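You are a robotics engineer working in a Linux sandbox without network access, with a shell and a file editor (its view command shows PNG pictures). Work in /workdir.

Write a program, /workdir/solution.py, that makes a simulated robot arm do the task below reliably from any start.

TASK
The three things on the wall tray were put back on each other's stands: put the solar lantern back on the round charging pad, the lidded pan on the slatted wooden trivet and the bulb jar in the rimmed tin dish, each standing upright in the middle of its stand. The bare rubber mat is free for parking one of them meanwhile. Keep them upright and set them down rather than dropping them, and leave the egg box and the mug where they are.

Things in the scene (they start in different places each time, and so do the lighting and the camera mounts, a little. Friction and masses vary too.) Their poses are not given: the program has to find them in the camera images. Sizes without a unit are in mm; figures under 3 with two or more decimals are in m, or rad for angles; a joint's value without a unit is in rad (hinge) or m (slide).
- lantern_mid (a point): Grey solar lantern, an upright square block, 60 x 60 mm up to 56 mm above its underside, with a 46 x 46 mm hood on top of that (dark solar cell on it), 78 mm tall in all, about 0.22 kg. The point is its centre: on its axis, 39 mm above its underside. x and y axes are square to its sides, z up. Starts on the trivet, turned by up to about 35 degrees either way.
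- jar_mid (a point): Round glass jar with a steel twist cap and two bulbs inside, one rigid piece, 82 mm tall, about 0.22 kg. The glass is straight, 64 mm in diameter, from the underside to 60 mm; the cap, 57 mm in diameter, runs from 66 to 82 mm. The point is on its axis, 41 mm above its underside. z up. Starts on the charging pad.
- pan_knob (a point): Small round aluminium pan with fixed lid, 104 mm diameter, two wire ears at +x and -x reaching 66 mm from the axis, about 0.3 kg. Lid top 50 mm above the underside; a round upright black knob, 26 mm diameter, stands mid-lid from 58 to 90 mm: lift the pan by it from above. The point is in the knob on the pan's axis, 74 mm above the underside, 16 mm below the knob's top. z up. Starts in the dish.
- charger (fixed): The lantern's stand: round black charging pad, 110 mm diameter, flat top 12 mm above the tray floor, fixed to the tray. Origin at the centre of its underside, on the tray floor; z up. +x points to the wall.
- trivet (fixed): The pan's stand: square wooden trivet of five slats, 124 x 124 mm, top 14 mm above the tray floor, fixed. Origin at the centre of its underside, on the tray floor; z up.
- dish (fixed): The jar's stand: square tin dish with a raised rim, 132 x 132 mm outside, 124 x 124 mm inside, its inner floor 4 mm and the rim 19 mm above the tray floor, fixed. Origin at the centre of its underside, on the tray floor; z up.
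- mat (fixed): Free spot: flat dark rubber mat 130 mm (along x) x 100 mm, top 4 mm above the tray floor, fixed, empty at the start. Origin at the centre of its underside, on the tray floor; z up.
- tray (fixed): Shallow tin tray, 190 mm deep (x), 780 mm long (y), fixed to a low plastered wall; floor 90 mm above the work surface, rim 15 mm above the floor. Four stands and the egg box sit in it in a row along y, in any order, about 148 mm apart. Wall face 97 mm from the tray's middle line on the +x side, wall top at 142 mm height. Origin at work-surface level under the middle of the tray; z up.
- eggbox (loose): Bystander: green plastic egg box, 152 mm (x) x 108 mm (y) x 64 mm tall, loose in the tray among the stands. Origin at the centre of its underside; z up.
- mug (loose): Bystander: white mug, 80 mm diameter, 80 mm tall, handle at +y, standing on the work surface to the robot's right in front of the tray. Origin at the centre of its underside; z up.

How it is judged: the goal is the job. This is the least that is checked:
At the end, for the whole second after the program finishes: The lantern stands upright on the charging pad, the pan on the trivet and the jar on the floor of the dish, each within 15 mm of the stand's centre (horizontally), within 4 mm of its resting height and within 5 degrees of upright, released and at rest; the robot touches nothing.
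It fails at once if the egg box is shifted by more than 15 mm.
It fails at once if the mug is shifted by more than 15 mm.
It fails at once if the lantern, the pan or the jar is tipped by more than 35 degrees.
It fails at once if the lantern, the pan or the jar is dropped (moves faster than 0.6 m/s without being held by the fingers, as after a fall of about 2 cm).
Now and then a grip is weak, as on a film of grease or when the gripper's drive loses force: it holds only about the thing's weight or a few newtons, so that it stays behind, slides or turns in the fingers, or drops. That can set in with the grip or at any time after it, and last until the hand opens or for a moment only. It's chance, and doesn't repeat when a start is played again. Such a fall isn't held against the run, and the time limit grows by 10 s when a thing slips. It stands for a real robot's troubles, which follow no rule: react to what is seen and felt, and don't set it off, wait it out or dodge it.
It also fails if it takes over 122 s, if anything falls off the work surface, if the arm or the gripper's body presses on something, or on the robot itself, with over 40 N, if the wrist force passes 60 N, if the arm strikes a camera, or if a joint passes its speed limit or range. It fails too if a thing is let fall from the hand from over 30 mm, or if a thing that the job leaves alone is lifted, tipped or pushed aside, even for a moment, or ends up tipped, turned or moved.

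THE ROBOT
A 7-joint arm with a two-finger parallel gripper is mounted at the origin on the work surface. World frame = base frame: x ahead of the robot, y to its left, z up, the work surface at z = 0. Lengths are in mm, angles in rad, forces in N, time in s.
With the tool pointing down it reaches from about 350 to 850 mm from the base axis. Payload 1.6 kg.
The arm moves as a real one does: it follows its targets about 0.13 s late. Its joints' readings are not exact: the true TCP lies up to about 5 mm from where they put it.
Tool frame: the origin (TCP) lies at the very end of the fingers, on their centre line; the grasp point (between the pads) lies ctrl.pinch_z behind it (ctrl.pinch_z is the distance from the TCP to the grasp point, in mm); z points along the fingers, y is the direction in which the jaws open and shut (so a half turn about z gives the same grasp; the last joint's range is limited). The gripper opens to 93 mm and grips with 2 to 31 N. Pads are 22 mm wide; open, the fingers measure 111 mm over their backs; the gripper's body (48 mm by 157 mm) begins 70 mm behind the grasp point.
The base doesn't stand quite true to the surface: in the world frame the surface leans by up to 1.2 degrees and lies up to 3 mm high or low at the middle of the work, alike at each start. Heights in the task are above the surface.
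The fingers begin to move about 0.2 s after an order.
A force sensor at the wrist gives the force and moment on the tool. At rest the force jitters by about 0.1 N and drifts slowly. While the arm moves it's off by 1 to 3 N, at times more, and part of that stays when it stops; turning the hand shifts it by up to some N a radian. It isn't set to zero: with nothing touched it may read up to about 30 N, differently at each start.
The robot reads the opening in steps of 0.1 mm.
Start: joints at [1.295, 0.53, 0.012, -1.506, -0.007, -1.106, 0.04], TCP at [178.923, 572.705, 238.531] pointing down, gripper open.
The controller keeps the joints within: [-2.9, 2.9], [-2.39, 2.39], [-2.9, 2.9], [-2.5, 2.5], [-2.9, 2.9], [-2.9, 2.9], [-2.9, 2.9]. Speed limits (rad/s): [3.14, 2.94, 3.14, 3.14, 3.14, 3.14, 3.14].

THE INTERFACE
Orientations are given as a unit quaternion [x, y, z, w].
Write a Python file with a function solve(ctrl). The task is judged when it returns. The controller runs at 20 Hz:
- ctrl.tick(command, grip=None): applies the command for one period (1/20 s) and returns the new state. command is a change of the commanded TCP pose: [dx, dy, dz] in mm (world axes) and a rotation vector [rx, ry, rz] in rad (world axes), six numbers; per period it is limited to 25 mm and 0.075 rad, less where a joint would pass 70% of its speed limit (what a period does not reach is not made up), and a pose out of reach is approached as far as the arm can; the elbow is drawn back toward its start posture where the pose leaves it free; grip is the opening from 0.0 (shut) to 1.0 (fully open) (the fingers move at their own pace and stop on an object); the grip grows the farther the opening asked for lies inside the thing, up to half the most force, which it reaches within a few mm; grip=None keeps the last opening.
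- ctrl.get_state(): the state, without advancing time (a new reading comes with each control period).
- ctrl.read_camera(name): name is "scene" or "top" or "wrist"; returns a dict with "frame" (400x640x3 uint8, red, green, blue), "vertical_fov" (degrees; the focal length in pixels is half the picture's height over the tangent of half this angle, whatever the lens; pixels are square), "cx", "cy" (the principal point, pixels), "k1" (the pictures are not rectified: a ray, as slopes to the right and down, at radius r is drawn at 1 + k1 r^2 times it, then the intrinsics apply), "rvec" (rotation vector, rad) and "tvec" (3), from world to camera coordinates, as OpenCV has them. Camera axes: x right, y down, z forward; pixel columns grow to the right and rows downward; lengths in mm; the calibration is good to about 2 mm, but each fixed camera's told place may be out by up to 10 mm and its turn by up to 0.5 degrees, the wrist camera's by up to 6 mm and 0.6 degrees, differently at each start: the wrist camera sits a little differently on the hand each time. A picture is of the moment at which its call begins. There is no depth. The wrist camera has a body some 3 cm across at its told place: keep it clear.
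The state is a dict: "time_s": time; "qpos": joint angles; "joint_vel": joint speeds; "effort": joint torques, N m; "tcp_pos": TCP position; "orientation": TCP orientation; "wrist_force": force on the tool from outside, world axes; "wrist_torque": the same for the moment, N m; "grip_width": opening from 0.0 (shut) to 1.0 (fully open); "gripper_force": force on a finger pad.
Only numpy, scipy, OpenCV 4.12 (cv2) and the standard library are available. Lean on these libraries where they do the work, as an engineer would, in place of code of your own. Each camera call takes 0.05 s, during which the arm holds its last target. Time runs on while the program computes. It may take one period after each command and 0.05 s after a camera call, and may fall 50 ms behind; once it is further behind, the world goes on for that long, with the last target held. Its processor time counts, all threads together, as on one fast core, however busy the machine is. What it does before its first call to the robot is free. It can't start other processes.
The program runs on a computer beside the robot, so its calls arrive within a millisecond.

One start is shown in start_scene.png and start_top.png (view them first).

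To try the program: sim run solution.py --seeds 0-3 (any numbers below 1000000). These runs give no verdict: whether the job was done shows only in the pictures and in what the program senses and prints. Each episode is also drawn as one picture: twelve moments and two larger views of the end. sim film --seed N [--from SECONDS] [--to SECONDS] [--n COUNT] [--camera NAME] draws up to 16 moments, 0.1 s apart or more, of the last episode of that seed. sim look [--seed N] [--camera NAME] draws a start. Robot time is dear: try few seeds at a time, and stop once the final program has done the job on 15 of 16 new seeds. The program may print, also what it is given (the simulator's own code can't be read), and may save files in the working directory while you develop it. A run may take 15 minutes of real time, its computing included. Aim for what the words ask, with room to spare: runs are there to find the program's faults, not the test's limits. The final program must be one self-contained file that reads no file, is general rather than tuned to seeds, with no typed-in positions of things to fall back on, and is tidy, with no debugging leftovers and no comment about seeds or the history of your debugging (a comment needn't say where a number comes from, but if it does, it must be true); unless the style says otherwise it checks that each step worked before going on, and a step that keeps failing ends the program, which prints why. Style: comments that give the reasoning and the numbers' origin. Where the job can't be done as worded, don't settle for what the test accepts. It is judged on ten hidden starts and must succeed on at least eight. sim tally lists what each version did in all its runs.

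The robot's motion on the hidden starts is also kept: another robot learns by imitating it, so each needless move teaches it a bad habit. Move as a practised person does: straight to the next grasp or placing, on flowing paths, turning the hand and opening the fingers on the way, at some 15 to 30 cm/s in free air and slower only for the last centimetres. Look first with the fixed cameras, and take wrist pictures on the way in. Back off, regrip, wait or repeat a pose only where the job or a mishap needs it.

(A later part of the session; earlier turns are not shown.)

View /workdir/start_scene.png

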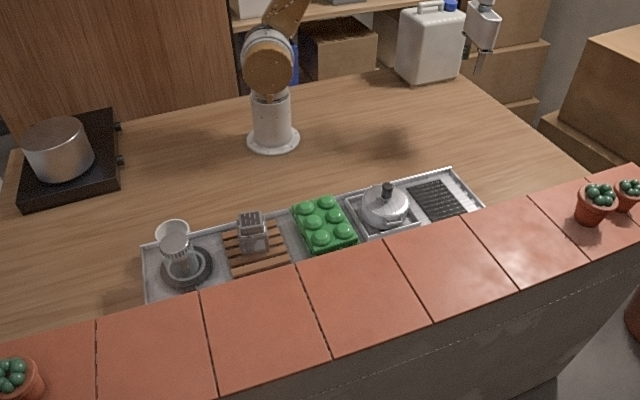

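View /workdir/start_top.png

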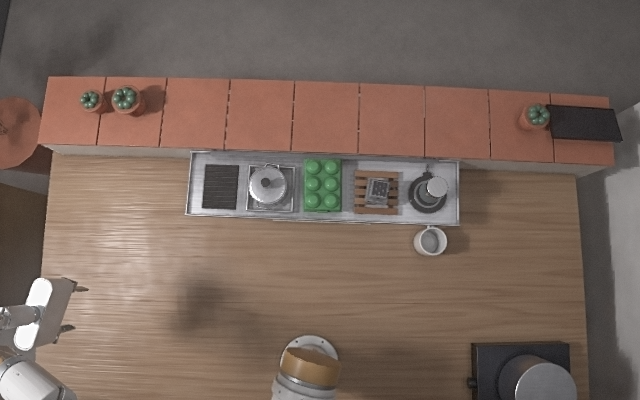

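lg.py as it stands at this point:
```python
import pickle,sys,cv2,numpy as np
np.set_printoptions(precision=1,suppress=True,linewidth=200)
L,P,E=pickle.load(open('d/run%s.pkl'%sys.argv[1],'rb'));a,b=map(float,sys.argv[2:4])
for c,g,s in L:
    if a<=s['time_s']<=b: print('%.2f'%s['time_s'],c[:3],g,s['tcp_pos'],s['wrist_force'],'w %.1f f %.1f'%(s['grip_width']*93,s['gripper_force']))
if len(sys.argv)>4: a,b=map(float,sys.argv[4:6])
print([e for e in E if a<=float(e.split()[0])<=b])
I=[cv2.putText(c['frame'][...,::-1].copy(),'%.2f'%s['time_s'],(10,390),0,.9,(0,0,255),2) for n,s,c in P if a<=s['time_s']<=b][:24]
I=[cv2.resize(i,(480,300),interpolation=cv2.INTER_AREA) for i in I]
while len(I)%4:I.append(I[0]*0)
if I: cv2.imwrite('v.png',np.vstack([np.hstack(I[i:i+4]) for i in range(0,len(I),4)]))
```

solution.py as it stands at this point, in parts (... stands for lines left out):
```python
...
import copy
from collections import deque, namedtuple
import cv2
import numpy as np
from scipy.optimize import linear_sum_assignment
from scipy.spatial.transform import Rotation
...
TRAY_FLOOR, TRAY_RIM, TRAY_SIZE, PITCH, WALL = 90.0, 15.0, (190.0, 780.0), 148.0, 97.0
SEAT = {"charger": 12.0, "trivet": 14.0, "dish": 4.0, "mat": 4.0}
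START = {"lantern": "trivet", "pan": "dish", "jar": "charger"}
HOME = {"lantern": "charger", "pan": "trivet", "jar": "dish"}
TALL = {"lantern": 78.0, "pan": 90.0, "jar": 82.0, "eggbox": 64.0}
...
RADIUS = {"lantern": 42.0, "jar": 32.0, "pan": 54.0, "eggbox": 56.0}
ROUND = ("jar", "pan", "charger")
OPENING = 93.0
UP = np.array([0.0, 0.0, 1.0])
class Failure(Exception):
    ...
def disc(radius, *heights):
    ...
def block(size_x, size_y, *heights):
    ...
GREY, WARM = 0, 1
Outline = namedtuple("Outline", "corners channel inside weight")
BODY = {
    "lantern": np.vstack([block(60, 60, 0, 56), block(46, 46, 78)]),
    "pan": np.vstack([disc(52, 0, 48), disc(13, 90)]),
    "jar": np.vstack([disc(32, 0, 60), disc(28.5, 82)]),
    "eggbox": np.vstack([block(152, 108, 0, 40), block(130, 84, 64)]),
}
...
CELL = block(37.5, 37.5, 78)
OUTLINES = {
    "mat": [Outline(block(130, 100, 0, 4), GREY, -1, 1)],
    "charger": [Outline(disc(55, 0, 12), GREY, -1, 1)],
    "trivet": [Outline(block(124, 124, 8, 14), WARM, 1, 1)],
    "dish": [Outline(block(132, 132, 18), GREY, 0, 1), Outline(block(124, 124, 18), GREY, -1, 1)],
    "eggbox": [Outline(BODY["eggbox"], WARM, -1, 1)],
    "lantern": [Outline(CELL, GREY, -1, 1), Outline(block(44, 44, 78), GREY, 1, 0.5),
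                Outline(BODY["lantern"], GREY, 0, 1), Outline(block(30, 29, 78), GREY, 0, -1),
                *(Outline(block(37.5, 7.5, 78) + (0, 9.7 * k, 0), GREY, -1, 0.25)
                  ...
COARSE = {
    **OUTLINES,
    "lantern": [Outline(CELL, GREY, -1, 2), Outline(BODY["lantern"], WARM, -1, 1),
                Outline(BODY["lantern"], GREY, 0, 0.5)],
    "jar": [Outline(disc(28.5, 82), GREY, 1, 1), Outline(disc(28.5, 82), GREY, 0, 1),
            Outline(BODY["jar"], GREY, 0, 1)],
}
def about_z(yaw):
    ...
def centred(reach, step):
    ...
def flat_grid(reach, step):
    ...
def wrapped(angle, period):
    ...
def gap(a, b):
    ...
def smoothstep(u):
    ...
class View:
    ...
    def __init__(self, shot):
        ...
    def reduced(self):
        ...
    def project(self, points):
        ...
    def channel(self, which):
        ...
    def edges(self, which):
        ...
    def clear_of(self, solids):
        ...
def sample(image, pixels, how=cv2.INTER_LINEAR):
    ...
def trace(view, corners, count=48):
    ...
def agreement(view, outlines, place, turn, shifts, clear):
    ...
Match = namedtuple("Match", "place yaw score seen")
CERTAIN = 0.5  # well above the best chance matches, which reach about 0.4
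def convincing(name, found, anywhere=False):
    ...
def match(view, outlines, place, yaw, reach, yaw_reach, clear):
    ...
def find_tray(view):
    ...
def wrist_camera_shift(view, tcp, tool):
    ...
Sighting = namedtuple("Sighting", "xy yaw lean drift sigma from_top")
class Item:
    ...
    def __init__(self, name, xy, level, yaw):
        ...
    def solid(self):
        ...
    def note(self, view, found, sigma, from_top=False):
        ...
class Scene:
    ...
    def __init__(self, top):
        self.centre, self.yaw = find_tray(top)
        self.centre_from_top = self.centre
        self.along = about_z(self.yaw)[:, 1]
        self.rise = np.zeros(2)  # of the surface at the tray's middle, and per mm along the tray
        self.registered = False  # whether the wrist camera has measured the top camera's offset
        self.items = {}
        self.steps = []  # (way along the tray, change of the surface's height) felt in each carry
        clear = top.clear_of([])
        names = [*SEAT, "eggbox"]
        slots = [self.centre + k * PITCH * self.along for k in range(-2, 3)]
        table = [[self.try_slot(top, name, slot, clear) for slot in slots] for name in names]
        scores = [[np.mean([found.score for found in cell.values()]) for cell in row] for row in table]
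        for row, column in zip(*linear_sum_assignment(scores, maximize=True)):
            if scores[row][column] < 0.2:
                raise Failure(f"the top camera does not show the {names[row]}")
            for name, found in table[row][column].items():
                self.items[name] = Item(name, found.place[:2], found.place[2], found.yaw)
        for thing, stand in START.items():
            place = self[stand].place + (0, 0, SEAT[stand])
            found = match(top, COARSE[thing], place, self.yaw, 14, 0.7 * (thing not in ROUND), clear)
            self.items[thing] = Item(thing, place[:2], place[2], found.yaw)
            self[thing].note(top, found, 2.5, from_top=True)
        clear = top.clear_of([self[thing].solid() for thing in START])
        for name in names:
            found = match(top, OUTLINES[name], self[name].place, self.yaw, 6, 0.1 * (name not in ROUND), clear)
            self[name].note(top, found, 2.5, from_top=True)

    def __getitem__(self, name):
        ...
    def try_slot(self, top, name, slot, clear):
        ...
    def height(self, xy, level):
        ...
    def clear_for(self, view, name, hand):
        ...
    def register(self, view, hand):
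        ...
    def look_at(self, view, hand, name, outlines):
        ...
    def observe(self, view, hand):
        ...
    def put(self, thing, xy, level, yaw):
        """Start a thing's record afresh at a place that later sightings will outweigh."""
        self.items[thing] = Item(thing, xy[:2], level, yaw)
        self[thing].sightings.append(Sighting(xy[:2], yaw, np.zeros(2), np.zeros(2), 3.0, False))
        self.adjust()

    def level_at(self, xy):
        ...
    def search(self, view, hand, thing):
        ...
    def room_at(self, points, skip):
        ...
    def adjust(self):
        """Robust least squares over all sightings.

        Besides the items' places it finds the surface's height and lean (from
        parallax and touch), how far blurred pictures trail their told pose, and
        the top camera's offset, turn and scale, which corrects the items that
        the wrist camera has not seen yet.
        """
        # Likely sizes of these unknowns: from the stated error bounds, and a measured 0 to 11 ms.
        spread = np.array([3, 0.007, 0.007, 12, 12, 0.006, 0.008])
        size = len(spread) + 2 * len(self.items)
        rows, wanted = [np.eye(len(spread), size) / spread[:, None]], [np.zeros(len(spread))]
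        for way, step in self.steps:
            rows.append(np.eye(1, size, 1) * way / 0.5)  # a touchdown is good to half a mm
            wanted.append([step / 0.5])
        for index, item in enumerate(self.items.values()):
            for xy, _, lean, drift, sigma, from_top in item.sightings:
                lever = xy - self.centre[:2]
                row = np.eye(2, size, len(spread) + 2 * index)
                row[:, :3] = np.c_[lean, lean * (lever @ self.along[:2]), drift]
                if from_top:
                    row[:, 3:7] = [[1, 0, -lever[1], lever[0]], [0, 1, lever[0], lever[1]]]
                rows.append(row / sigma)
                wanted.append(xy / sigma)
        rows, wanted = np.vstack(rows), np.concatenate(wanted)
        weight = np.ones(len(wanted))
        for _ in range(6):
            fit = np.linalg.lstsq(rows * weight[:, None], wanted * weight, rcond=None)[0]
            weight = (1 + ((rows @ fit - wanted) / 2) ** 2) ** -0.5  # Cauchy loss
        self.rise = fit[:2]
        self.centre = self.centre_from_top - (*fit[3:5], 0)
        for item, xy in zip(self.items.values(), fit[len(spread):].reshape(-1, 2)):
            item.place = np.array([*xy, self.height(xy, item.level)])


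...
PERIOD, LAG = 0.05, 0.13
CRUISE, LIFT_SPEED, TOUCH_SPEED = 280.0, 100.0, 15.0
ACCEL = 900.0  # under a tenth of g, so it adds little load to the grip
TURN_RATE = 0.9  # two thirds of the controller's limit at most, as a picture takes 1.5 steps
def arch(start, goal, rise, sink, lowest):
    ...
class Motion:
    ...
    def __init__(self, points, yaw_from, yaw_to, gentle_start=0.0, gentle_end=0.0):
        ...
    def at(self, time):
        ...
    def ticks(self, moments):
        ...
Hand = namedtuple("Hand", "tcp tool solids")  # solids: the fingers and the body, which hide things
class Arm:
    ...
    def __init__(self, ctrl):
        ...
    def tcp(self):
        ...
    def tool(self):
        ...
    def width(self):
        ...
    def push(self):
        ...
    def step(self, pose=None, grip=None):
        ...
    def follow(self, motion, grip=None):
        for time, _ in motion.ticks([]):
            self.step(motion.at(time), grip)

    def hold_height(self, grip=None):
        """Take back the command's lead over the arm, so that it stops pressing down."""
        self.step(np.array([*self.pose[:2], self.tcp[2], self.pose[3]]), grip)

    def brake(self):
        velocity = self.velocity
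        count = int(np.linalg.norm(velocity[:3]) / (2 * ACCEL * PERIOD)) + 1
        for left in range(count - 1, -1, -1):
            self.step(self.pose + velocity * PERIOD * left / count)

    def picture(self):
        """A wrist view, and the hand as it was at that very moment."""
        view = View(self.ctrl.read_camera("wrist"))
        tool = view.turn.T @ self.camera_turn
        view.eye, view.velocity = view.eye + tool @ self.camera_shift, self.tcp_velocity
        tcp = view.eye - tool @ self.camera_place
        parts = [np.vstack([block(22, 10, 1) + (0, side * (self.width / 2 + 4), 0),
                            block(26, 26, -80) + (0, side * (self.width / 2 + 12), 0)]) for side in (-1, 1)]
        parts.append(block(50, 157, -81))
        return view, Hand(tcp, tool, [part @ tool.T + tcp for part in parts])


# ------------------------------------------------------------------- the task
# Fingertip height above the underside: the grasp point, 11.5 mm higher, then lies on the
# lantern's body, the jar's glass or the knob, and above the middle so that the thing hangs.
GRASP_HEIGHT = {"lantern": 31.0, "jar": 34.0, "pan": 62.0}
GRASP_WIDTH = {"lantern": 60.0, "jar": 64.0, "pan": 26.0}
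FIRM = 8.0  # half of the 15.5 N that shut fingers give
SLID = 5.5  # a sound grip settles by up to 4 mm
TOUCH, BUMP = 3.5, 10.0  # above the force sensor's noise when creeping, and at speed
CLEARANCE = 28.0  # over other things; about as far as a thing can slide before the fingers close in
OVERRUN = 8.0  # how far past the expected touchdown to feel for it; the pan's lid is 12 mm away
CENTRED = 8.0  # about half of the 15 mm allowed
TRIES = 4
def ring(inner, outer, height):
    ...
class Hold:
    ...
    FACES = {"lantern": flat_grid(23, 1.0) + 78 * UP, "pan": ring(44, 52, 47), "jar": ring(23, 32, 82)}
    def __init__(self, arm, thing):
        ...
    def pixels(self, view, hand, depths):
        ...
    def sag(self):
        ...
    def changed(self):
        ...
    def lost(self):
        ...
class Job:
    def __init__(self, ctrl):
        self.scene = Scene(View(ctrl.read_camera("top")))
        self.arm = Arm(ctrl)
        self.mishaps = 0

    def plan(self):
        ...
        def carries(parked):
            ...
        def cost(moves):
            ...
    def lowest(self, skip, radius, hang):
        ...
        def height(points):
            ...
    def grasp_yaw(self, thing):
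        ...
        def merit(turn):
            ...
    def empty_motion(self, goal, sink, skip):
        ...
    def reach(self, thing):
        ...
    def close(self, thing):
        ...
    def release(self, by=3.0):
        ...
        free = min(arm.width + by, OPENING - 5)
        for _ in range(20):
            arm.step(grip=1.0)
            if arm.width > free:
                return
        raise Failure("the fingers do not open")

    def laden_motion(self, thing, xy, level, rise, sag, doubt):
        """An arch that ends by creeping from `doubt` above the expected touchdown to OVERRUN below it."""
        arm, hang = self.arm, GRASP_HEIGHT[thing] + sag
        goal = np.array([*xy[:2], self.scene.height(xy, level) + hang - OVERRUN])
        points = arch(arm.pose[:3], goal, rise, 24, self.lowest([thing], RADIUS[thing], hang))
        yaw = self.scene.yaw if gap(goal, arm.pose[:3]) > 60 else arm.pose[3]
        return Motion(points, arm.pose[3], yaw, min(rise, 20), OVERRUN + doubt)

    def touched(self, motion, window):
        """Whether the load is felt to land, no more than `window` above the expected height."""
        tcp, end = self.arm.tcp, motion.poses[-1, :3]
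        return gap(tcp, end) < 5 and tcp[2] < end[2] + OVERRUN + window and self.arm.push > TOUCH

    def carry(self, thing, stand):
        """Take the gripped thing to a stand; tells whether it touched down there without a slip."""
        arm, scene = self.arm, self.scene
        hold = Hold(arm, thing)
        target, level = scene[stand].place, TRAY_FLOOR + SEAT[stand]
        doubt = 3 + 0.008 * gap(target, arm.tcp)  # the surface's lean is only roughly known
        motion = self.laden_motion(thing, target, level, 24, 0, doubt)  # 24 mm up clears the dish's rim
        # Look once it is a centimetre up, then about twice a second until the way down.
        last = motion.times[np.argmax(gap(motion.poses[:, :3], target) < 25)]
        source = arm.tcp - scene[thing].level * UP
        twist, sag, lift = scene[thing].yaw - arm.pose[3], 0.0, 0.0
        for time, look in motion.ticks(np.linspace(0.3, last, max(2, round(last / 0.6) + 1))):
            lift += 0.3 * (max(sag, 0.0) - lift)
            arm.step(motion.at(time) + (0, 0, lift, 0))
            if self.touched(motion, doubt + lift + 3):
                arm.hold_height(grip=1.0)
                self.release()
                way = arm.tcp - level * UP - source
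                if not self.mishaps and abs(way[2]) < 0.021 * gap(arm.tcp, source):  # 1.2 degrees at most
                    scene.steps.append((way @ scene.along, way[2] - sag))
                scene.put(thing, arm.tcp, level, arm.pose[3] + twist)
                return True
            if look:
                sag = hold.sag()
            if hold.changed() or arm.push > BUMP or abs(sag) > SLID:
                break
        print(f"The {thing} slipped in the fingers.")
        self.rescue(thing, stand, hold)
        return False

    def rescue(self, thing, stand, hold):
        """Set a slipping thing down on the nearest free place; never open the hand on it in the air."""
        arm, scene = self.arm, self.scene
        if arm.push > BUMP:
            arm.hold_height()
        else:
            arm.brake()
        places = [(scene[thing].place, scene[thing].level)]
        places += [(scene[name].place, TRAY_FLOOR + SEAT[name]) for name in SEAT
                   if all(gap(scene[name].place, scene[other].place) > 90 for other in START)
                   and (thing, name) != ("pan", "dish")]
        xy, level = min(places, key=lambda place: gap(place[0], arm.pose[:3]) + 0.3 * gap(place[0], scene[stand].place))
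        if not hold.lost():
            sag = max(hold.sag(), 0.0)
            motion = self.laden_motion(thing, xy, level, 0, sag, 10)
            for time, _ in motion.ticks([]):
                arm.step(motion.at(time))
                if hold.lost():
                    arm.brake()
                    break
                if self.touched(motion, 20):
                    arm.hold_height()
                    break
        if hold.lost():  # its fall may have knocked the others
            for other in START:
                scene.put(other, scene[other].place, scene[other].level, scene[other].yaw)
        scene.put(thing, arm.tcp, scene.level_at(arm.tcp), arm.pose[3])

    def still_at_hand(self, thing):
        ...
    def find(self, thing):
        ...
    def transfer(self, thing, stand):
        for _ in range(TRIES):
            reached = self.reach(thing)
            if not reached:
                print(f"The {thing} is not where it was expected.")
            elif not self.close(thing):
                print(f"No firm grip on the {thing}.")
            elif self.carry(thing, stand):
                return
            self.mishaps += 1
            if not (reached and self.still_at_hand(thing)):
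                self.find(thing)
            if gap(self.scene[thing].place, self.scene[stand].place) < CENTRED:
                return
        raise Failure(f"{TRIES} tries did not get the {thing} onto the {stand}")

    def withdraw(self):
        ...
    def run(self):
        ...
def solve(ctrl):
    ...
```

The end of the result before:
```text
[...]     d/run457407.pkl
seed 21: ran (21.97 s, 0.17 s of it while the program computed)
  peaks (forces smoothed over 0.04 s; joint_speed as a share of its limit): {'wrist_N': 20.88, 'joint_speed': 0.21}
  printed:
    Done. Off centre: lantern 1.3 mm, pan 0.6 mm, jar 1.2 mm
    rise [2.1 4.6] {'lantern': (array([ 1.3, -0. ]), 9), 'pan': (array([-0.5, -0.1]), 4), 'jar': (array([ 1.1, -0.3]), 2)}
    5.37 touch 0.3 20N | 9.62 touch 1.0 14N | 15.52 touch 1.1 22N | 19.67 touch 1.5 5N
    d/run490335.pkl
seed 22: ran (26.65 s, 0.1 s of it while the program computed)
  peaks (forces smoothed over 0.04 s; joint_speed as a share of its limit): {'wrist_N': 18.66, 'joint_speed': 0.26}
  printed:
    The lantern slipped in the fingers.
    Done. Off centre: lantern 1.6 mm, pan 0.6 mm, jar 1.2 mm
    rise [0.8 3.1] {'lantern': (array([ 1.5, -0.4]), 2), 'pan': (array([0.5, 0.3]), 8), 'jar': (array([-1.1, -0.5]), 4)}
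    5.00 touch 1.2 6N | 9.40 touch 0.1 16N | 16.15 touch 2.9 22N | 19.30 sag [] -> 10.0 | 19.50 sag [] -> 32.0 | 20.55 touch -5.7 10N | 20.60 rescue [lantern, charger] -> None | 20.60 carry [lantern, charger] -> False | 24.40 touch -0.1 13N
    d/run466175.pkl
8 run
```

```bash
cd /workdir; python3 lg.py 484320 3.2 5.2 3.1 5.3; cp v.png a.png; python3 lg.py 466175 18.9 22.2 18.7 22.5; cp v.png b.png;python3 lg.py 449708 24 26.2 23.2 28; python3 -c "
import cv2,numpy as np
cv2.imwrite('v.png',np.vstack([cv2.imread(f+'.png') for f in 'abv']))"
```

View /workdir/v.png

```text
3.20 [0. 0. 0.] 0.0 [538.1 175.4 156.2] [ -4.  -11.3  11.5] w 31.2 f 0.0
3.25 [0. 0. 0.] 0.0 [538.1 175.5 156. ] [ -4.5 -11.7  14.6] w 25.5 f 15.5
3.35 [0.  0.  1.1] None [538.2 175.5 156.1] [ -4.7 -11.4  14.7] w 25.5 f 15.5
3.40 [0.  0.  3.4] None [538.1 175.4 156.1] [ -3.3 -11.    9.8] w 25.5 f 15.5
3.45 [0.  0.  4.9] None [537.8 175.3 156.5] [ -3.7 -10.9   9.4] w 25.5 f 15.5
3.50 [0. 0. 5.] None [536.7 174.9 158. ] [ -3.4 -11.6   9.6] w 25.5 f 15.5
3.55 [0. 0. 5.] None [536.  174.7 161.3] [ -4.2 -10.8   9. ] w 25.5 f 15.5
3.60 [-0.  -0.7  9.8] None [536.1 174.7 166.2] [ -3.7 -11.6   9.5] w 25.5 f 15.5
3.70 [-0.  -0.4  6.5] None [537.4 174.7 179.4] [ -4.7 -10.9   9.9] w 25.2 f 15.5
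3.75 [-0.  -0.2  3.3] None [538.1 174.7 185.2] [ -4.7 -10.8  10.1] w 24.0 f 15.3
3.80 [0. 0. 0.] None [538.5 174.2 190.3] [ -3.8 -10.7  11.3] w 8.6 f 0.0
3.85 [0. 0. 0.] 1.0 [538.8 174.1 193.9] [ -4.  -11.2  11.2] w 2.9 f 0.0
3.90 [0. 0. 0.] 1.0 [538.9 174.2 195.5] [ -3.9 -11.4  11.6] w 1.0 f 0.0
3.95 [0. 0. 0.] 1.0 [538.7 174.2 195.7] [ -4.3 -11.3  11.3] w 0.5 f 0.0
4.00 [0. 0. 0.] 1.0 [538.7 174.4 195.4] [ -4.2 -11.2  11.3] w 0.5 f 0.0
4.05 [0. 0. 0.] 1.0 [538.6 174.4 195.1] [ -4.2 -11.3  11. ] w 6.9 f 0.0
4.10 [0. 0. 0.] 1.0 [538.3 174.2 194.5] [ -4.1 -11.6  11.1] w 19.0 f 0.0
4.15 [0. 0. 0.] 1.0 [538.  174.1 194. ] [ -4.1 -11.3  11.3] w 32.9 f 0.0
4.20 [0. 0. 0.] 1.0 [537.8 173.9 193.7] [ -4.3 -11.1  11.3] w 47.5 f 0.0
4.25 [0. 0. 0.] 1.0 [537.6 173.8 193.7] [ -4.3 -11.4  11.5] w 62.3 f 0.0
4.30 [0. 0. 0.] 1.0 [537.6 173.9 193.8] [ -4.3 -11.3  11.3] w 77.3 f 0.0
4.35 [0. 0. 0.] 1.0 [537.7 173.9 193.9] [ -4.3 -11.4  11.6] w 87.5 f 0.0
4.40 [0. 0. 0.] 1.0 [537.7 173.9 194.1] [ -4.2 -11.4  11.4] w 91.0 f 0.0
4.50 [-0.   0.  -1.2] 1.0 [537.7 174.  194.3] [ -4.1 -11.3  11.4] w 92.7 f 0.0
4.55 [-0.   0.1 -3.4] 1.0 [537.9 174.  194.2] [ -4.4 -11.1  12. ] w 93.0 f 0.0
4.60 [-0.   0.2 -5.6] 1.0 [538.2 174.1 193.5] [ -4.2 -11.   12.2] w 93.0 f 0.0
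4.65 [-0.   0.3 -7.9] 1.0 [538.6 174.3 191.4] [ -3.9 -11.4  12.3] w 93.0 f 0.0
4.70 [-0.1  0.4 -9.2] 1.0 [538.8 174.6 187.2] [ -4.2 -11.9  12. ] w 93.0 f 0.0
4.75 [-0.   0.3 -7.3] 1.0 [538.8 174.9 180.4] [ -4.1 -11.4  12.5] w 93.0 f 0.0
4.80 [-0.   0.2 -5. ] 1.0 [538.2 174.9 172.1] [ -3.9 -11.1  11.5] w 93.0 f 0.0
4.85 [-0.   0.1 -2.7] 1.0 [537.4 174.9 163.8] [ -4.9 -11.2  10.4] w 93.0 f 0.0
4.90 [-0.   0.  -0.8] 1.0 [536.6 174.9 157. ] [ -4.6 -11.1  10.3] w 93.0 f 0.0
4.95 [0. 0. 0.] 0.0 [536.2 175.  152.5] [ -4.6 -11.9  10.2] w 93.0 f 0.0
5.00 [0. 0. 0.] 0.0 [536.2 175.3 150.4] [ -4.3 -11.6  10.3] w 93.0 f 0.0
5.05 [0. 0. 0.] 0.0 [536.8 175.5 150.2] [ -3.9 -11.6  11. ] w 93.0 f 0.0
5.10 [0. 0. 0.] 0.0 [537.4 175.5 150.7] [ -4.4 -11.3  11.2] w 93.0 f 0.0
5.15 [0. 0. 0.] 0.0 [537.8 175.7 151.4] [ -4.2 -11.6  11.3] w 86.5 f 0.0
5.20 [0. 0. 0.] 0.0 [537.9 175.7 151.9] [ -4.1 -11.5  11.5] w 74.4 f 0.0
["3.25 close ['pan'] -> True", '3.65 sag [] -> 22.0', "3.80 rescue ['pan', 'mat'] -> None", "3.80 carry ['pan', 'mat'] -> False", "4.45 still_at_hand ['pan'] -> True", "4.90 reach ['pan'] -> True"]
18.90 [0. 0. 0.] 0.0 [526.  -31.6 127.4] [ -4.8 -11.6 -17.9] w 59.8 f 15.5
19.00 [0.  0.  1.1] None [526.  -31.6 127.4] [ -5.  -11.4 -16.8] w 59.8 f 15.5
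19.05 [0.  0.  3.4] None [526.  -31.7 127.4] [ -4.7 -11.6 -17.1] w 59.8 f 15.5
19.10 [0.  0.  4.9] None [525.4 -31.5 127.6] [ -3.7 -11.5 -20.5] w 59.8 f 10.0
19.15 [0. 0. 5.] None [524.  -31.3 128.9] [ -4.6 -11.4 -20.8] w 59.8 f 9.2
19.20 [0. 0. 5.] None [523.4 -31.3 132.2] [ -5.3 -10.8 -20.6] w 59.8 f 9.1
19.25 [ 0.  -0.1  9.8] None [523.7 -31.3 137. ] [ -4.9 -11.7 -20.9] w 59.8 f 9.1
19.35 [ 0.  -0.1  6.5] None [525.2 -31.4 150.1] [ -4.2 -11.2 -19.9] w 59.4 f 9.1
19.40 [ 0.  -0.   3.3] None [526.2 -31.2 156. ] [ -4.4  -8.2 -21.4] w 45.8 f 9.4
19.45 [0. 0. 0.] None [526.3 -31.4 160.9] [ -5.5 -10.5 -20.1] w 45.8 f 9.1
19.55 [ 0.   0.  -0.4] None [526.4 -31.4 165.8] [ -4.6 -10.5 -19.9] w 45.8 f 9.1
19.60 [ 0.   0.  -0.4] None [526.2 -31.4 166. ] [ -4.4 -10.5 -18.6] w 45.8 f 9.1
19.65 [ 0.   0.  -0.7] None [525.9 -31.5 165.6] [ -4.8 -10.6 -18.7] w 45.8 f 9.1
19.70 [ 0.   0.  -0.7] None [525.9 -31.4 165. ] [ -4.8 -10.5 -18.4] w 45.8 f 9.1
19.75 [ 0.   0.  -0.7] None [525.8 -31.4 164.3] [ -5.  -10.  -18.6] w 45.8 f 9.1
19.80 [ 0.   0.  -0.7] None [526.  -31.5 163.5] [ -4.9  -9.6 -19. ] w 45.8 f 9.1
19.85 [ 0.   0.  -0.7] None [525.9 -31.4 162.6] [ -4.8  -9.9 -19. ] w 45.8 f 9.1
19.90 [ 0.   0.  -0.7] None [525.8 -31.5 161.7] [ -4.5  -9.5 -18.8] w 45.8 f 9.1
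19.95 [ 0.   0.  -0.7] None [525.6 -31.5 160.9] [ -4.7  -9.4 -18.9] w 45.8 f 9.1
20.00 [ 0.   0.  -0.7] None [525.5 -31.5 160.1] [ -5.1  -9.6 -18.9] w 45.8 f 9.1
20.05 [ 0.   0.  -0.7] None [525.5 -31.6 159.4] [ -4.7  -9.4 -19.2] w 45.8 f 9.1
20.10 [ 0.   0.  -0.7] None [525.5 -31.6 158.7] [ -5.   -9.4 -19.1] w 45.8 f 9.1
20.15 [ 0.   0.  -0.7] None [525.4 -31.6 157.9] [ -4.8  -9.4 -18.7] w 45.8 f 9.1
20.20 [ 0.   0.  -0.7] None [525.4 -31.5 157.2] [ -4.8  -9.6 -18.9] w 45.8 f 9.1
20.25 [ 0.   0.  -0.7] None [525.4 -31.6 156.5] [ -4.9 -10.1 -18.5] w 45.8 f 9.1
20.30 [ 0.   0.  -0.7] None [525.4 -31.6 155.7] [ -4.8 -10.4 -18.7] w 45.8 f 9.1
20.35 [ 0.   0.  -0.7] None [525.4 -31.6 155. ] [ -4.5 -10.3 -18.7] w 45.8 f 9.1
20.40 [ 0.   0.  -0.7] None [525.4 -31.5 154.2] [ -4.7 -10.6 -18.5] w 45.8 f 9.1
20.45 [ 0.   0.  -0.7] None [525.4 -31.5 153.5] [ -4.9 -10.5 -18.8] w 45.8 f 9.1
20.50 [ 0.   0.  -0.7] None [525.4 -31.4 152.7] [ -4.5 -10.8 -18.8] w 45.8 f 9.1
20.55 [ 0.   0.  -0.4] None [525.5 -31.5 152.2] [ -5.7 -10.9  -8.4] w 45.8 f 12.9
20.60 [0.  0.  1.9] None [525.8 -31.5 152.1] [ -5.7 -10.   -5.3] w 45.8 f 11.3
20.65 [0. 0. 0.] 1.0 [526.  -31.5 152.2] [ -5.3 -10.2  -8.6] w 45.8 f 8.9
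20.70 [0. 0. 0.] 1.0 [526.  -31.5 152.2] [ -4.9 -10.5 -13. ] w 45.8 f 7.5
20.75 [0. 0. 0.] 1.0 [526.  -31.5 152.2] [ -4.7 -10.7 -14.7] w 45.8 f 8.2
20.80 [0. 0. 0.] 1.0 [526.  -31.5 152.3] [ -4.5 -10.8 -14.5] w 45.8 f 8.9
20.85 [0. 0. 0.] 1.0 [525.9 -31.6 152.2] [ -4.4 -11.8 -16.9] w 52.4 f 1.3
20.90 [0. 0. 0.] 1.0 [525.6 -31.5 152.1] [ -5.  -10.5 -19.6] w 64.4 f 0.0
20.95 [0. 0. 0.] 1.0 [525.5 -31.3 152. ] [ -4.7 -10.5 -19.4] w 78.3 f 0.0
21.00 [0. 0. 0.] 1.0 [525.4 -31.2 152. ] [ -4.6 -10.5 -19.4] w 87.9 f 0.0
21.05 [0. 0. 0.] 1.0 [525.3 -31.3 152. ] [ -4.7 -10.6 -19.6] w 91.2 f 0.0
21.15 [-0.  -0.  -1.2] 1.0 [525.3 -31.3 152. ] [ -4.7 -10.5 -19.5] w 92.8 f 0.0
21.20 [-0.1 -0.  -3.3] 1.0 [525.2 -31.3 151.9] [ -4.5 -10.6 -19.4] w 93.0 f 0.0
21.25 [-0.2 -0.1 -5.6] 1.0 [525.5 -31.4 151.3] [ -4.9 -10.6 -19.2] w 93.0 f 0.0
21.30 [-0.2 -0.1 -7.1] 1.0 [526.  -31.5 149.3] [ -4.3 -10.1 -19.3] w 93.0 f 0.0
21.35 [-0.2 -0.1 -5.3] 1.0 [526.2 -31.5 145.1] [ -4.2 -11.3 -19.2] w 93.0 f 0.0
21.40 [-0.1 -0.  -3. ] 1.0 [525.6 -31.6 139.1] [ -4.2 -10.8 -20. ] w 93.0 f 0.0
21.45 [-0.  -0.  -0.8] 1.0 [524.5 -31.6 132.8] [ -4.7 -11.1 -19.9] w 93.0 f 0.0
21.50 [0. 0. 0.] 0.0 [523.4 -31.6 127.7] [ -4.8 -11.3 -20.1] w 93.0 f 0.0
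21.55 [0. 0. 0.] 0.0 [523.  -31.7 124.9] [ -4.9 -10.8 -20.3] w 93.0 f 0.0
21.60 [0. 0. 0.] 0.0 [523.2 -31.7 124.1] [ -4.6 -10.6 -19.9] w 93.0 f 0.0
21.65 [0. 0. 0.] 0.0 [523.6 -31.8 124.3] [ -4.8 -10.8 -19.7] w 93.0 f 0.0
21.70 [0. 0. 0.] 0.0 [523.9 -31.7 124.8] [ -4.5 -10.6 -19.2] w 86.5 f 0.0
21.75 [0. 0. 0.] 0.0 [524.2 -31.8 125.5] [ -4.6 -10.8 -19.2] w 74.4 f 0.0
21.80 [0. 0. 0.] 0.0 [524.3 -31.7 125.9] [ -4.4 -11.  -19.4] w 60.5 f 0.0
21.85 [0. 0. 0.] 0.0 [524.4 -31.7 126.1] [ -4.7 -10.7 -21.2] w 59.8 f 15.5
21.95 [0.  0.  1.1] None [524.4 -31.7 126. ] [ -4.6 -10.4 -21.3] w 59.8 f 15.5
22.00 [0.  0.  3.4] None [524.4 -31.7 126.1] [ -4.4 -10.5 -21.6] w 59.8 f 15.5
22.05 [0.  0.  4.9] None [523.9 -31.6 126.7] [ -4.6 -10.4 -21.8] w 59.8 f 15.5
22.10 [0. 0. 5.] None [523.4 -31.5 128.8] [ -5.1 -10.7 -22.1] w 59.8 f 15.5
22.15 [0. 0. 5.] None [523.5 -31.4 132.5] [ -4.9 -10.2 -21.6] w 59.8 f 15.5
22.20 [ 0.  -0.1  9.8] None [524.  -31.5 137.6] [ -5.3 -10.8 -22.3] w 59.8 f 15.5
["18.90 close ['lantern'] -> True", '19.30 sag [] -> 10.0', '19.50 sag [] -> 32.0', '20.55 touch -5.7 10N', "20.60 rescue ['lantern', 'charger'] -> None", "20.60 carry ['lantern', 'charger'] -> False", "21.10 still_at_hand ['lantern'] -> True", "21.45 reach ['lantern'] -> True", "21.85 close ['lantern'] -> True", '22.25 sag [] -> 0.0']
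24.01 [ 0.2 11.9  4.1] None [ 508.7 -273.2  163.8] [ -5.4 -11.   -1.5] w 63.3 f 15.5
24.06 [ 0.2 13.7  2.6] None [ 509.5 -266.1  170. ] [ -4.  -11.8   0.1] w 63.3 f 15.5
24.11 [ 0.2 13.9  1.3] None [ 510.3 -255.8  175.3] [ -4.5 -11.2   1.2] w 63.3 f 15.5
24.16 [ 0.2 14.   0.5] None [ 510.7 -243.1  179.1] [ -3.5 -10.5   1.2] w 63.3 f 15.5
24.21 [ 0.2 14.  -0.2] None [ 510.7 -229.1  181.6] [-4.  -9.9  1. ] w 63.3 f 15.5
24.26 [ 0.2 14.  -1.1] None [ 510.9 -214.8  182.8] [-4.9 -9.2 -0.1] w 63.3 f 15.5
24.31 [ 0.2 13.8 -2.3] None [ 511.1 -200.6  183. ] [-6.2 -9.6  0.5] w 63.3 f 15.5
24.36 [ 0.3 18.5 -6.9] None [ 511.4 -186.6  182.3] [-5.5 -9.1 -0.9] w 63.3 f 15.5
24.46 [ 0.2 14.8 -5.5] None [ 511.7 -158.4  176.6] [-4.5 -8.6 -0.5] w 63.3 f 15.5
24.51 [ 0.2 11.1 -4.1] None [ 511.6 -148.   173.2] [ -5.6 -10.6  -0.6] w 63.3 f 15.5
24.56 [ 0.1  7.4 -2.8] None [ 512.  -137.8  169.5] [-5.  -9.2 -0.8] w 63.3 f 15.5
24.61 [ 0.1  3.7 -1.4] None [ 512.  -127.5  165.7] [-5.3 -8.5 -0.7] w 63.3 f 15.5
24.66 [0. 0. 0.] None [ 511.6 -118.9  162.3] [-4.5 -8.  -0.9] w 63.3 f 15.5
24.76 [-0.  -0.1  1.2] None [ 511.3 -111.2  158.7] [-4.2 -8.7 -0.5] w 63.3 f 15.5
24.81 [-0.  -0.9  3.2] None [ 511.5 -110.9  158.3] [-4.2 -9.  -0.4] w 63.3 f 15.5
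24.86 [-0.1 -3.8  3.1] None [ 511.1 -111.3  158.5] [-4.  -8.8 -1.2] w 63.3 f 15.5
24.91 [-0.1 -6.7  0.9] None [ 510.4 -112.5  159.9] [-4.7 -8.2 -1.5] w 63.3 f 15.5
24.96 [-0.1 -6.3 -0.7] None [ 510.4 -115.4  162.1] [-4.5 -8.7 -0.8] w 63.3 f 15.5
25.01 [-0.  -3.4 -2.2] None [ 511.2 -120.5  164.2] [-4.3 -9.3 -0.4] w 63.3 f 15.5
25.06 [-0.  -0.4 -4. ] None [ 511.8 -126.5  165.1] [-3.3 -9.8  0.3] w 63.3 f 15.5
25.11 [ 0.   0.  -2.9] None [ 511.7 -131.3  164.2] [ -4.2 -10.3  -0.4] w 63.3 f 15.5
25.16 [ 0.   0.  -1.1] None [ 511.8 -134.   161.6] [ -3.5 -10.3   0.1] w 63.3 f 15.5
25.21 [ 0.   0.  -0.7] None [ 511.4 -134.9  158.3] [ -4.3 -10.1  -0.6] w 63.3 f 15.5
25.26 [ 0.   0.  -0.7] None [ 510.6 -134.8  155.4] [-4.2 -9.3 -0.9] w 63.3 f 15.5
25.31 [ 0.   0.  -0.7] None [ 510.  -134.6  153.4] [-4.6 -8.9 -1.2] w 63.3 f 15.5
25.36 [ 0.   0.  -0.7] None [ 510.1 -134.4  152.4] [-4.6 -9.1 -1.1] w 63.3 f 15.5
25.41 [ 0.   0.  -0.7] None [ 510.3 -134.2  151.9] [-5.  -9.1 -0.9] w 63.3 f 15.5
25.46 [ 0.   0.  -0.7] None [ 510.6 -134.1  151.6] [-4.5 -9.4 -0.7] w 63.3 f 15.5
25.51 [ 0.   0.  -0.7] None [ 510.8 -133.9  151.2] [-4.6 -9.2 -0.6] w 63.3 f 15.5
25.56 [ 0.   0.  -0.7] None [ 510.9 -133.6  150.5] [-4.4 -9.2 -0.8] w 63.3 f 15.5
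25.61 [ 0.   0.  -0.7] None [ 510.9 -133.5  149.8] [-4.6 -9.4 -0.7] w 63.3 f 15.5
25.66 [ 0.   0.  -0.7] None [ 510.8 -133.4  149. ] [-4.2 -9.1 -0.5] w 63.3 f 15.5
25.71 [ 0.   0.  -0.7] None [ 510.8 -133.3  148.1] [-4.5 -9.2 -0.1] w 63.3 f 15.5
25.76 [ 0.   0.  -0.7] None [ 510.8 -133.2  147.2] [-4.3 -8.9 -0.3] w 63.3 f 15.5
25.81 [ 0.   0.  -0.7] None [ 510.7 -133.2  146.4] [-4.8 -9.2 -0.5] w 63.3 f 15.5
25.86 [ 0.   0.  -0.7] None [ 510.7 -133.2  145.6] [-5.6 -9.2  3.5] w 63.3 f 15.5
25.91 [0. 0. 2.] None [ 510.7 -133.3  145.5] [ -7.2 -10.3  16.3] w 63.3 f 15.5
25.96 [0. 0. 0.] 1.0 [ 510.9 -133.2  145.5] [-6.5 -9.4 11. ] w 63.3 f 15.5
26.01 [0. 0. 0.] 1.0 [ 510.9 -133.2  145.6] [-5.4 -9.1  4.7] w 63.3 f 15.5
26.06 [0. 0. 0.] 1.0 [ 510.9 -133.2  145.6] [-5.2 -8.8  3.6] w 63.3 f 15.5
26.11 [0. 0. 0.] 1.0 [ 510.9 -133.2  145.6] [-5.3 -9.1  3.6] w 63.3 f 15.5
26.16 [0. 0. 0.] 1.0 [ 510.9 -133.2  145.6] [-4.7 -9.3  1.1] w 69.9 f 0.0
["23.46 close ['jar'] -> True", '23.86 sag [] -> 1.0', '24.41 sag [] -> 18.0', '24.71 sag [] -> 17.0', '25.86 touch 0.9 4N', "25.91 rescue ['jar', 'dish'] -> None", "25.91 carry ['jar', 'dish'] -> False", "26.31 still_at_hand ['jar'] -> True", '26.96 observe [] -> None']
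```

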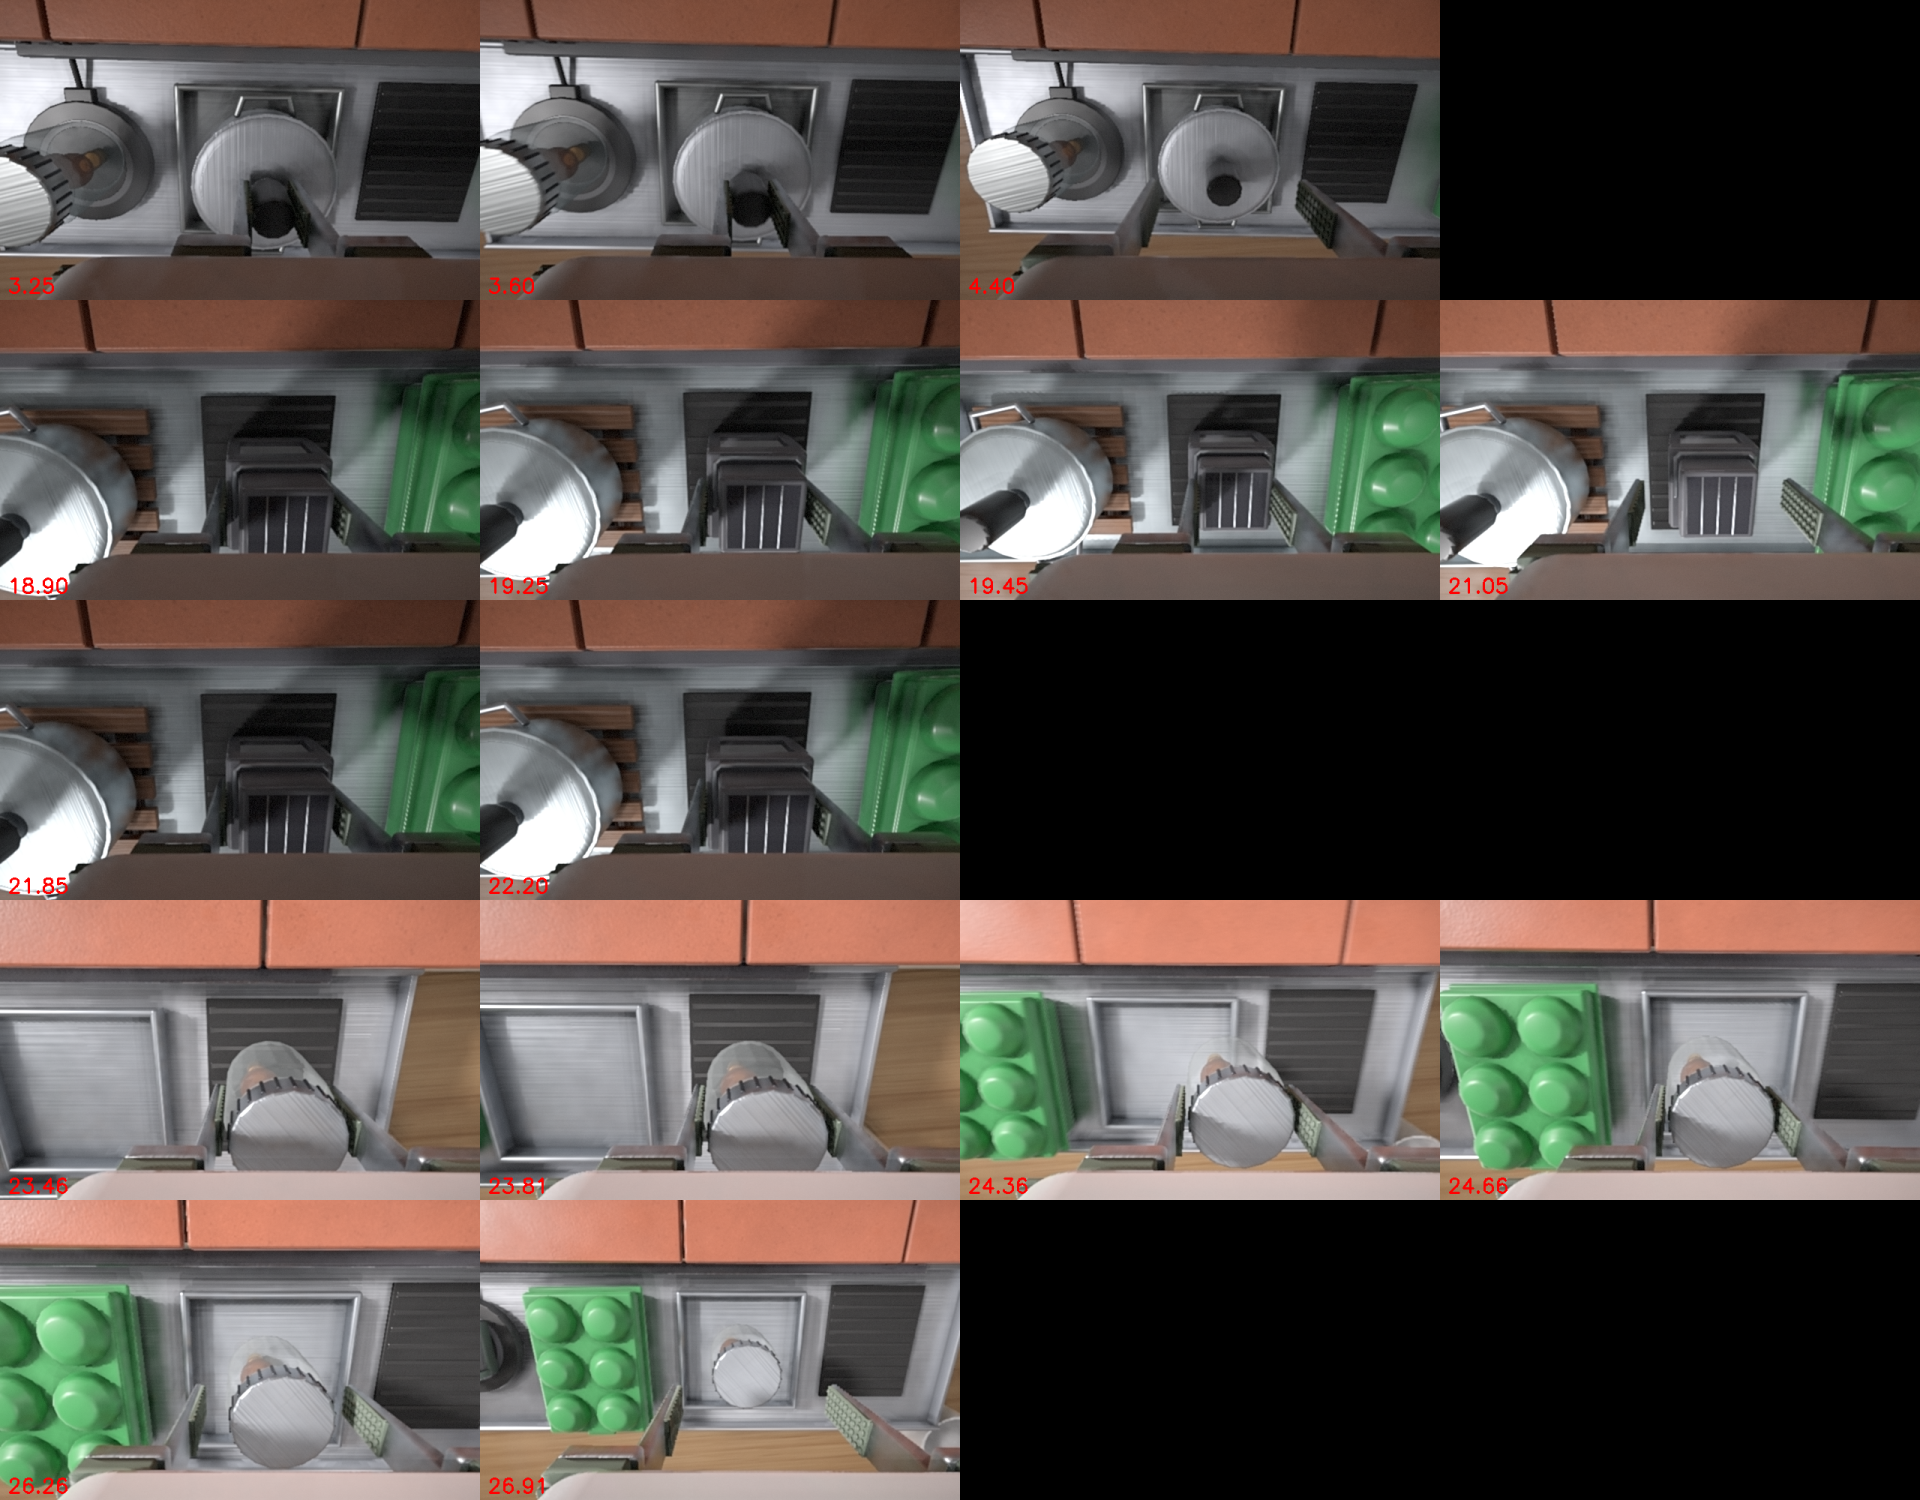

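```bash
cd /workdir; python3 - <<'E'
s=open('solution.py').read()
def rep(a,b):
    global s
    assert a in s,a
    s=s.replace(a,b)
def cut(a,b,new):
    global s
    i=s.index(a);j=s.index(b,i);s=s[:i]+new+s[j:]
cut("    def brake(","    def picture",'''    def brake(self):
        """Stop within one period's way, gently enough not to shake a slipping load out."""
        velocity = self.velocity / max(1.0, np.linalg.norm(self.velocity[:3]) / CRUISE)
        for share in (0.6, 0.3, 0.1):
            self.step(self.pose + velocity * PERIOD * share)

''')
rep("FIRM = 8.0  # half of the 15.5 N that shut fingers give","FIRM = 12.0  # sound shut fingers read a steady 15.5 N")
rep("        self.steps = []","        self.former = []  # things as they stood earlier; their sightings still tell the height\n        self.steps = []")
rep("        self.items[thing] = Item(thing, xy[:2], level, yaw)\n","        self.former.append(self[thing])\n        self.items[thing] = Item(thing, xy[:2], level, yaw)\n")
rep("        size = len(spread) + 2 * len(self.items)","        items = [*self.items.values(), *self.former]\n        size = len(spread) + 2 * len(items)")
rep("enumerate(self.items.values()):\n            for xy","enumerate(items):\n            for xy")
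rep("zip(self.items.values(), fit","zip(items, fit")
rep("        self.mishaps = 0\n","");rep("            self.mishaps += 1\n","")
rep("if not self.mishaps and abs","if from_stand and abs")
rep("        twist, sag, lift = ","        from_stand = any(gap(scene[name].place, source) < 20 for name in SEAT)\n        twist, sag, lift = ")
rep("            motion = self.laden_motion(thing, xy, level, 0, sag, 10)\n","            motion = self.laden_motion(thing, xy, level, 0, sag, 8, min(sag, 10.0))\n")
rep("self.touched(motion, 20)","self.touched(motion, 25)")
cut("    def laden_motion","    def touched",'''    def laden_motion(self, thing, xy, level, rise, sag, early, late=0.0):
        """An arch that ends by creeping through the heights at which the load may touch down."""
        arm, hang = self.arm, GRASP_HEIGHT[thing] + sag
        goal = np.array([*xy[:2], self.scene.height(xy, level) + hang - late - OVERRUN])
        points = arch(arm.pose[:3], goal, rise, 24 + late, self.lowest([thing], RADIUS[thing], hang))
        yaw = self.scene.yaw if gap(goal, arm.pose[:3]) > 60 else arm.pose[3]
        return Motion(points, arm.pose[3], yaw, min(rise, 20), early + late + OVERRUN)

''')
rep("                if self.touched(motion, 25):","                if self.touched(motion, 25) or arm.push > BUMP:")
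open('solution.py','w').write(s)
import pickle,glob,numpy as np
for f in sorted(glob.glob('d/run*')):
    L,P,E=pickle.load(open(f,'rb'))
    for e in E:
        if ' close' in e:a=float(e.split()[0])
        if ' carry' in e and 'True' in e:
            b=float(e.split()[0])-.3;print(round(min(s['gripper_force'] for c,g,s in L if a<s['time_s']<b),1),end=' ')
E
cat > inj.py <<'E'
_tick=_Rec.tick
def _tk(s,cmd,grip=None):
    ev=[e for e in _G['ev'] if ' close' in e]
    if ev and not _G.get('done'):
        t=s.c.get_state()['time_s']-float(ev[0].split()[0])
        if t>T0+.15: grip=0.0;_G['done']=1
        elif t>T0: grip=min(1,_G.setdefault('w',s.c.get_state()['grip_width'])+.05)
    return _tick(s,cmd,grip)
_Rec.tick=_tk
T0=0.7
E
cat solution.py tail.py inj.py > droptest.py; sim run droptest.py --seeds 1-4 | cut -c1-900
```

```text
15.5 15.4 15.5 15.5 15.5 15.5 15.5 15.5 15.5 15.5 15.5 15.5 15.5 15.5 15.5 15.5 15.5 15.5 15.5 15.4 15.5 15.5 15.5 15.5 15.5 15.5 15.5 15.5 15.5 15.5 15.5 15.5 15.5 15.4 15.5 15.5 15.5 15.5 15.5 15.5 15.5 15.5 15.4 15.5 15.5 15.5 15.5 15.5 15.5 15.5 15.5 15.5 15.5 15.5 15.5 15.5 15.5 15.5 15.5 15.5 15.5 15.5 15.5 15.5 15.5 15.5 15.5 15.5 8.4 15.5 15.5 15.5 15.5 15.5 15.5 15.5 15.5 15.5 15.5 15.5 15.5 15.5 seed 1: ran (8.62 s, 0.12 s of it while the program computed)
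  peaks (forces smoothed over 0.04 s; joint_speed as a share of its limit): {'wrist_N': 4.24, 'joint_speed': 0.18}
  printed:
    The pan slipped in the fingers.
    Stopped: the pan is not standing in the tray any more.
    rise [0.4 0.6] {'lantern': (array([-18.9, 302.8]), 1), 'pan': (array([-27.3, 178.7]), 1), 'jar': (array([  54.7, -589. ]), 1)}
    3.92 sag [] -> 10.0 | 4.08 rescue [pan, mat] -> None | 4.08 carry [pan, mat] -> False | 4.72 still_at_hand [pan] -> False | 5.12 search [pan] -> False | 6.03 search [pan] -> False | 7.33 search [pan] -> False
    d/run467168.pkl
seed 2: ran (32.1 s, 2.5 s of it while the program computed)
  peaks (forces smoothed over 0.04 s; joint_speed as a share of its limit): {'wrist_N': 52.57, 'joint_speed': 0.41}
  printed:
    The lantern slipped in the fingers.
    The lantern slipped in the fingers.
    Done. Off centre: lantern 1.2 mm, pan 1.1 mm, jar 0.8 mm
    rise [0.8 5.4] {'lantern': (array([ 0.6, -1.1]), 2), 'pan': (array([ 0. , -1.1]), 9), 'jar': (array([ 0.5, -0.6]), 5)}
    4.36 sag [] -> 8.0 | 4.56 sag [] -> -3.0 | 4.76 rescue [lantern, mat] -> None | 4.76 carry [lantern, mat] -> False | 5.41 still_at_hand [lantern] -> False | 8.54 find [lantern] -> None | 10.54 sag [] -> 14.0 | 10.74 sag [] -> 8.0 | 11.09 rescue [lantern, mat] -> None | 11.09 carry [lantern, mat] -> False | 11.59 still_at_hand [lantern] -> False | 12.75 find [lantern] -> None | 15.30 touch 5.1 10N | 19.60 touch 2.2 11N | 23.75 touch 2.3 28N | 29.85 touch -0.9 22N
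    d/run478591.pkl
seed 3: ran (26.14 s, 0.09 s of it while the program computed)
  peaks (forces smoothed over 0.04 s; joint_speed as a share of its limit): {'wrist_N': 41.31, 'joint_speed': 0.24}
  printed:
    The pan slipped in the fingers.
    Done. Off centre: lantern 1.0 mm, pan 1.5 mm, jar 0.4 mm
    rise [1.1 3.9] {'lantern': (array([-0.2,  1. ]), 4), 'pan': (array([1.4, 0.7]), 2), 'jar': (array([-0.3,  0.2]), 5)}
    4.19 rescue [pan, mat] -> None | 4.19 carry [pan, mat] -> False | 4.84 still_at_hand [pan] -> False | 5.69 find [pan] -> None | 7.99 touch 1.1 7N | 12.54 touch 2.5 28N | 18.69 touch 1.8 20N | 24.04 touch 0.9 20N
    d/run452151.pkl
seed 4: ran (27.62 s, 1.97 s of it while the program computed)
  peaks (forces smoothed over 0.04 s; joint_speed as a share of its limit): {'wrist_N': 15.06, 'joint_speed': 0.21}
  printed:
    The lantern slipped in the fingers.
    Done. Off centre: lantern 0.3 mm, pan 0.4 mm, jar 1.5 mm
    rise [1.9 2.3] {'lantern': (array([-0.3,  0.1]), 2), 'pan': (array([-0.1, -0.4]), 6), 'jar': (array([-1.5, -0.3]), 5)}
    4.48 sag [] -> -12.0 | 4.68 rescue [lantern, mat] -> None | 4.68 carry [lantern, mat] -> False | 5.33 still_at_hand [lantern] -> False | 7.78 find [lantern] -> None | 12.88 touch -1.3 14N | 16.98 touch 2.7 8N | 21.12 touch 2.5 23N | 25.38 touch 1.8 13N
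    d/run470454.pkl
seed 1 drawn, picture: /workdir/pics/film_36_1.png
seed 2 drawn, picture: /workdir/pics/film_36_2.png
seed 3 drawn, picture: /workdir/pics/film_36_3.png
seed 4 drawn, picture: /workdir/pics/film_36_4.png
4 run
```

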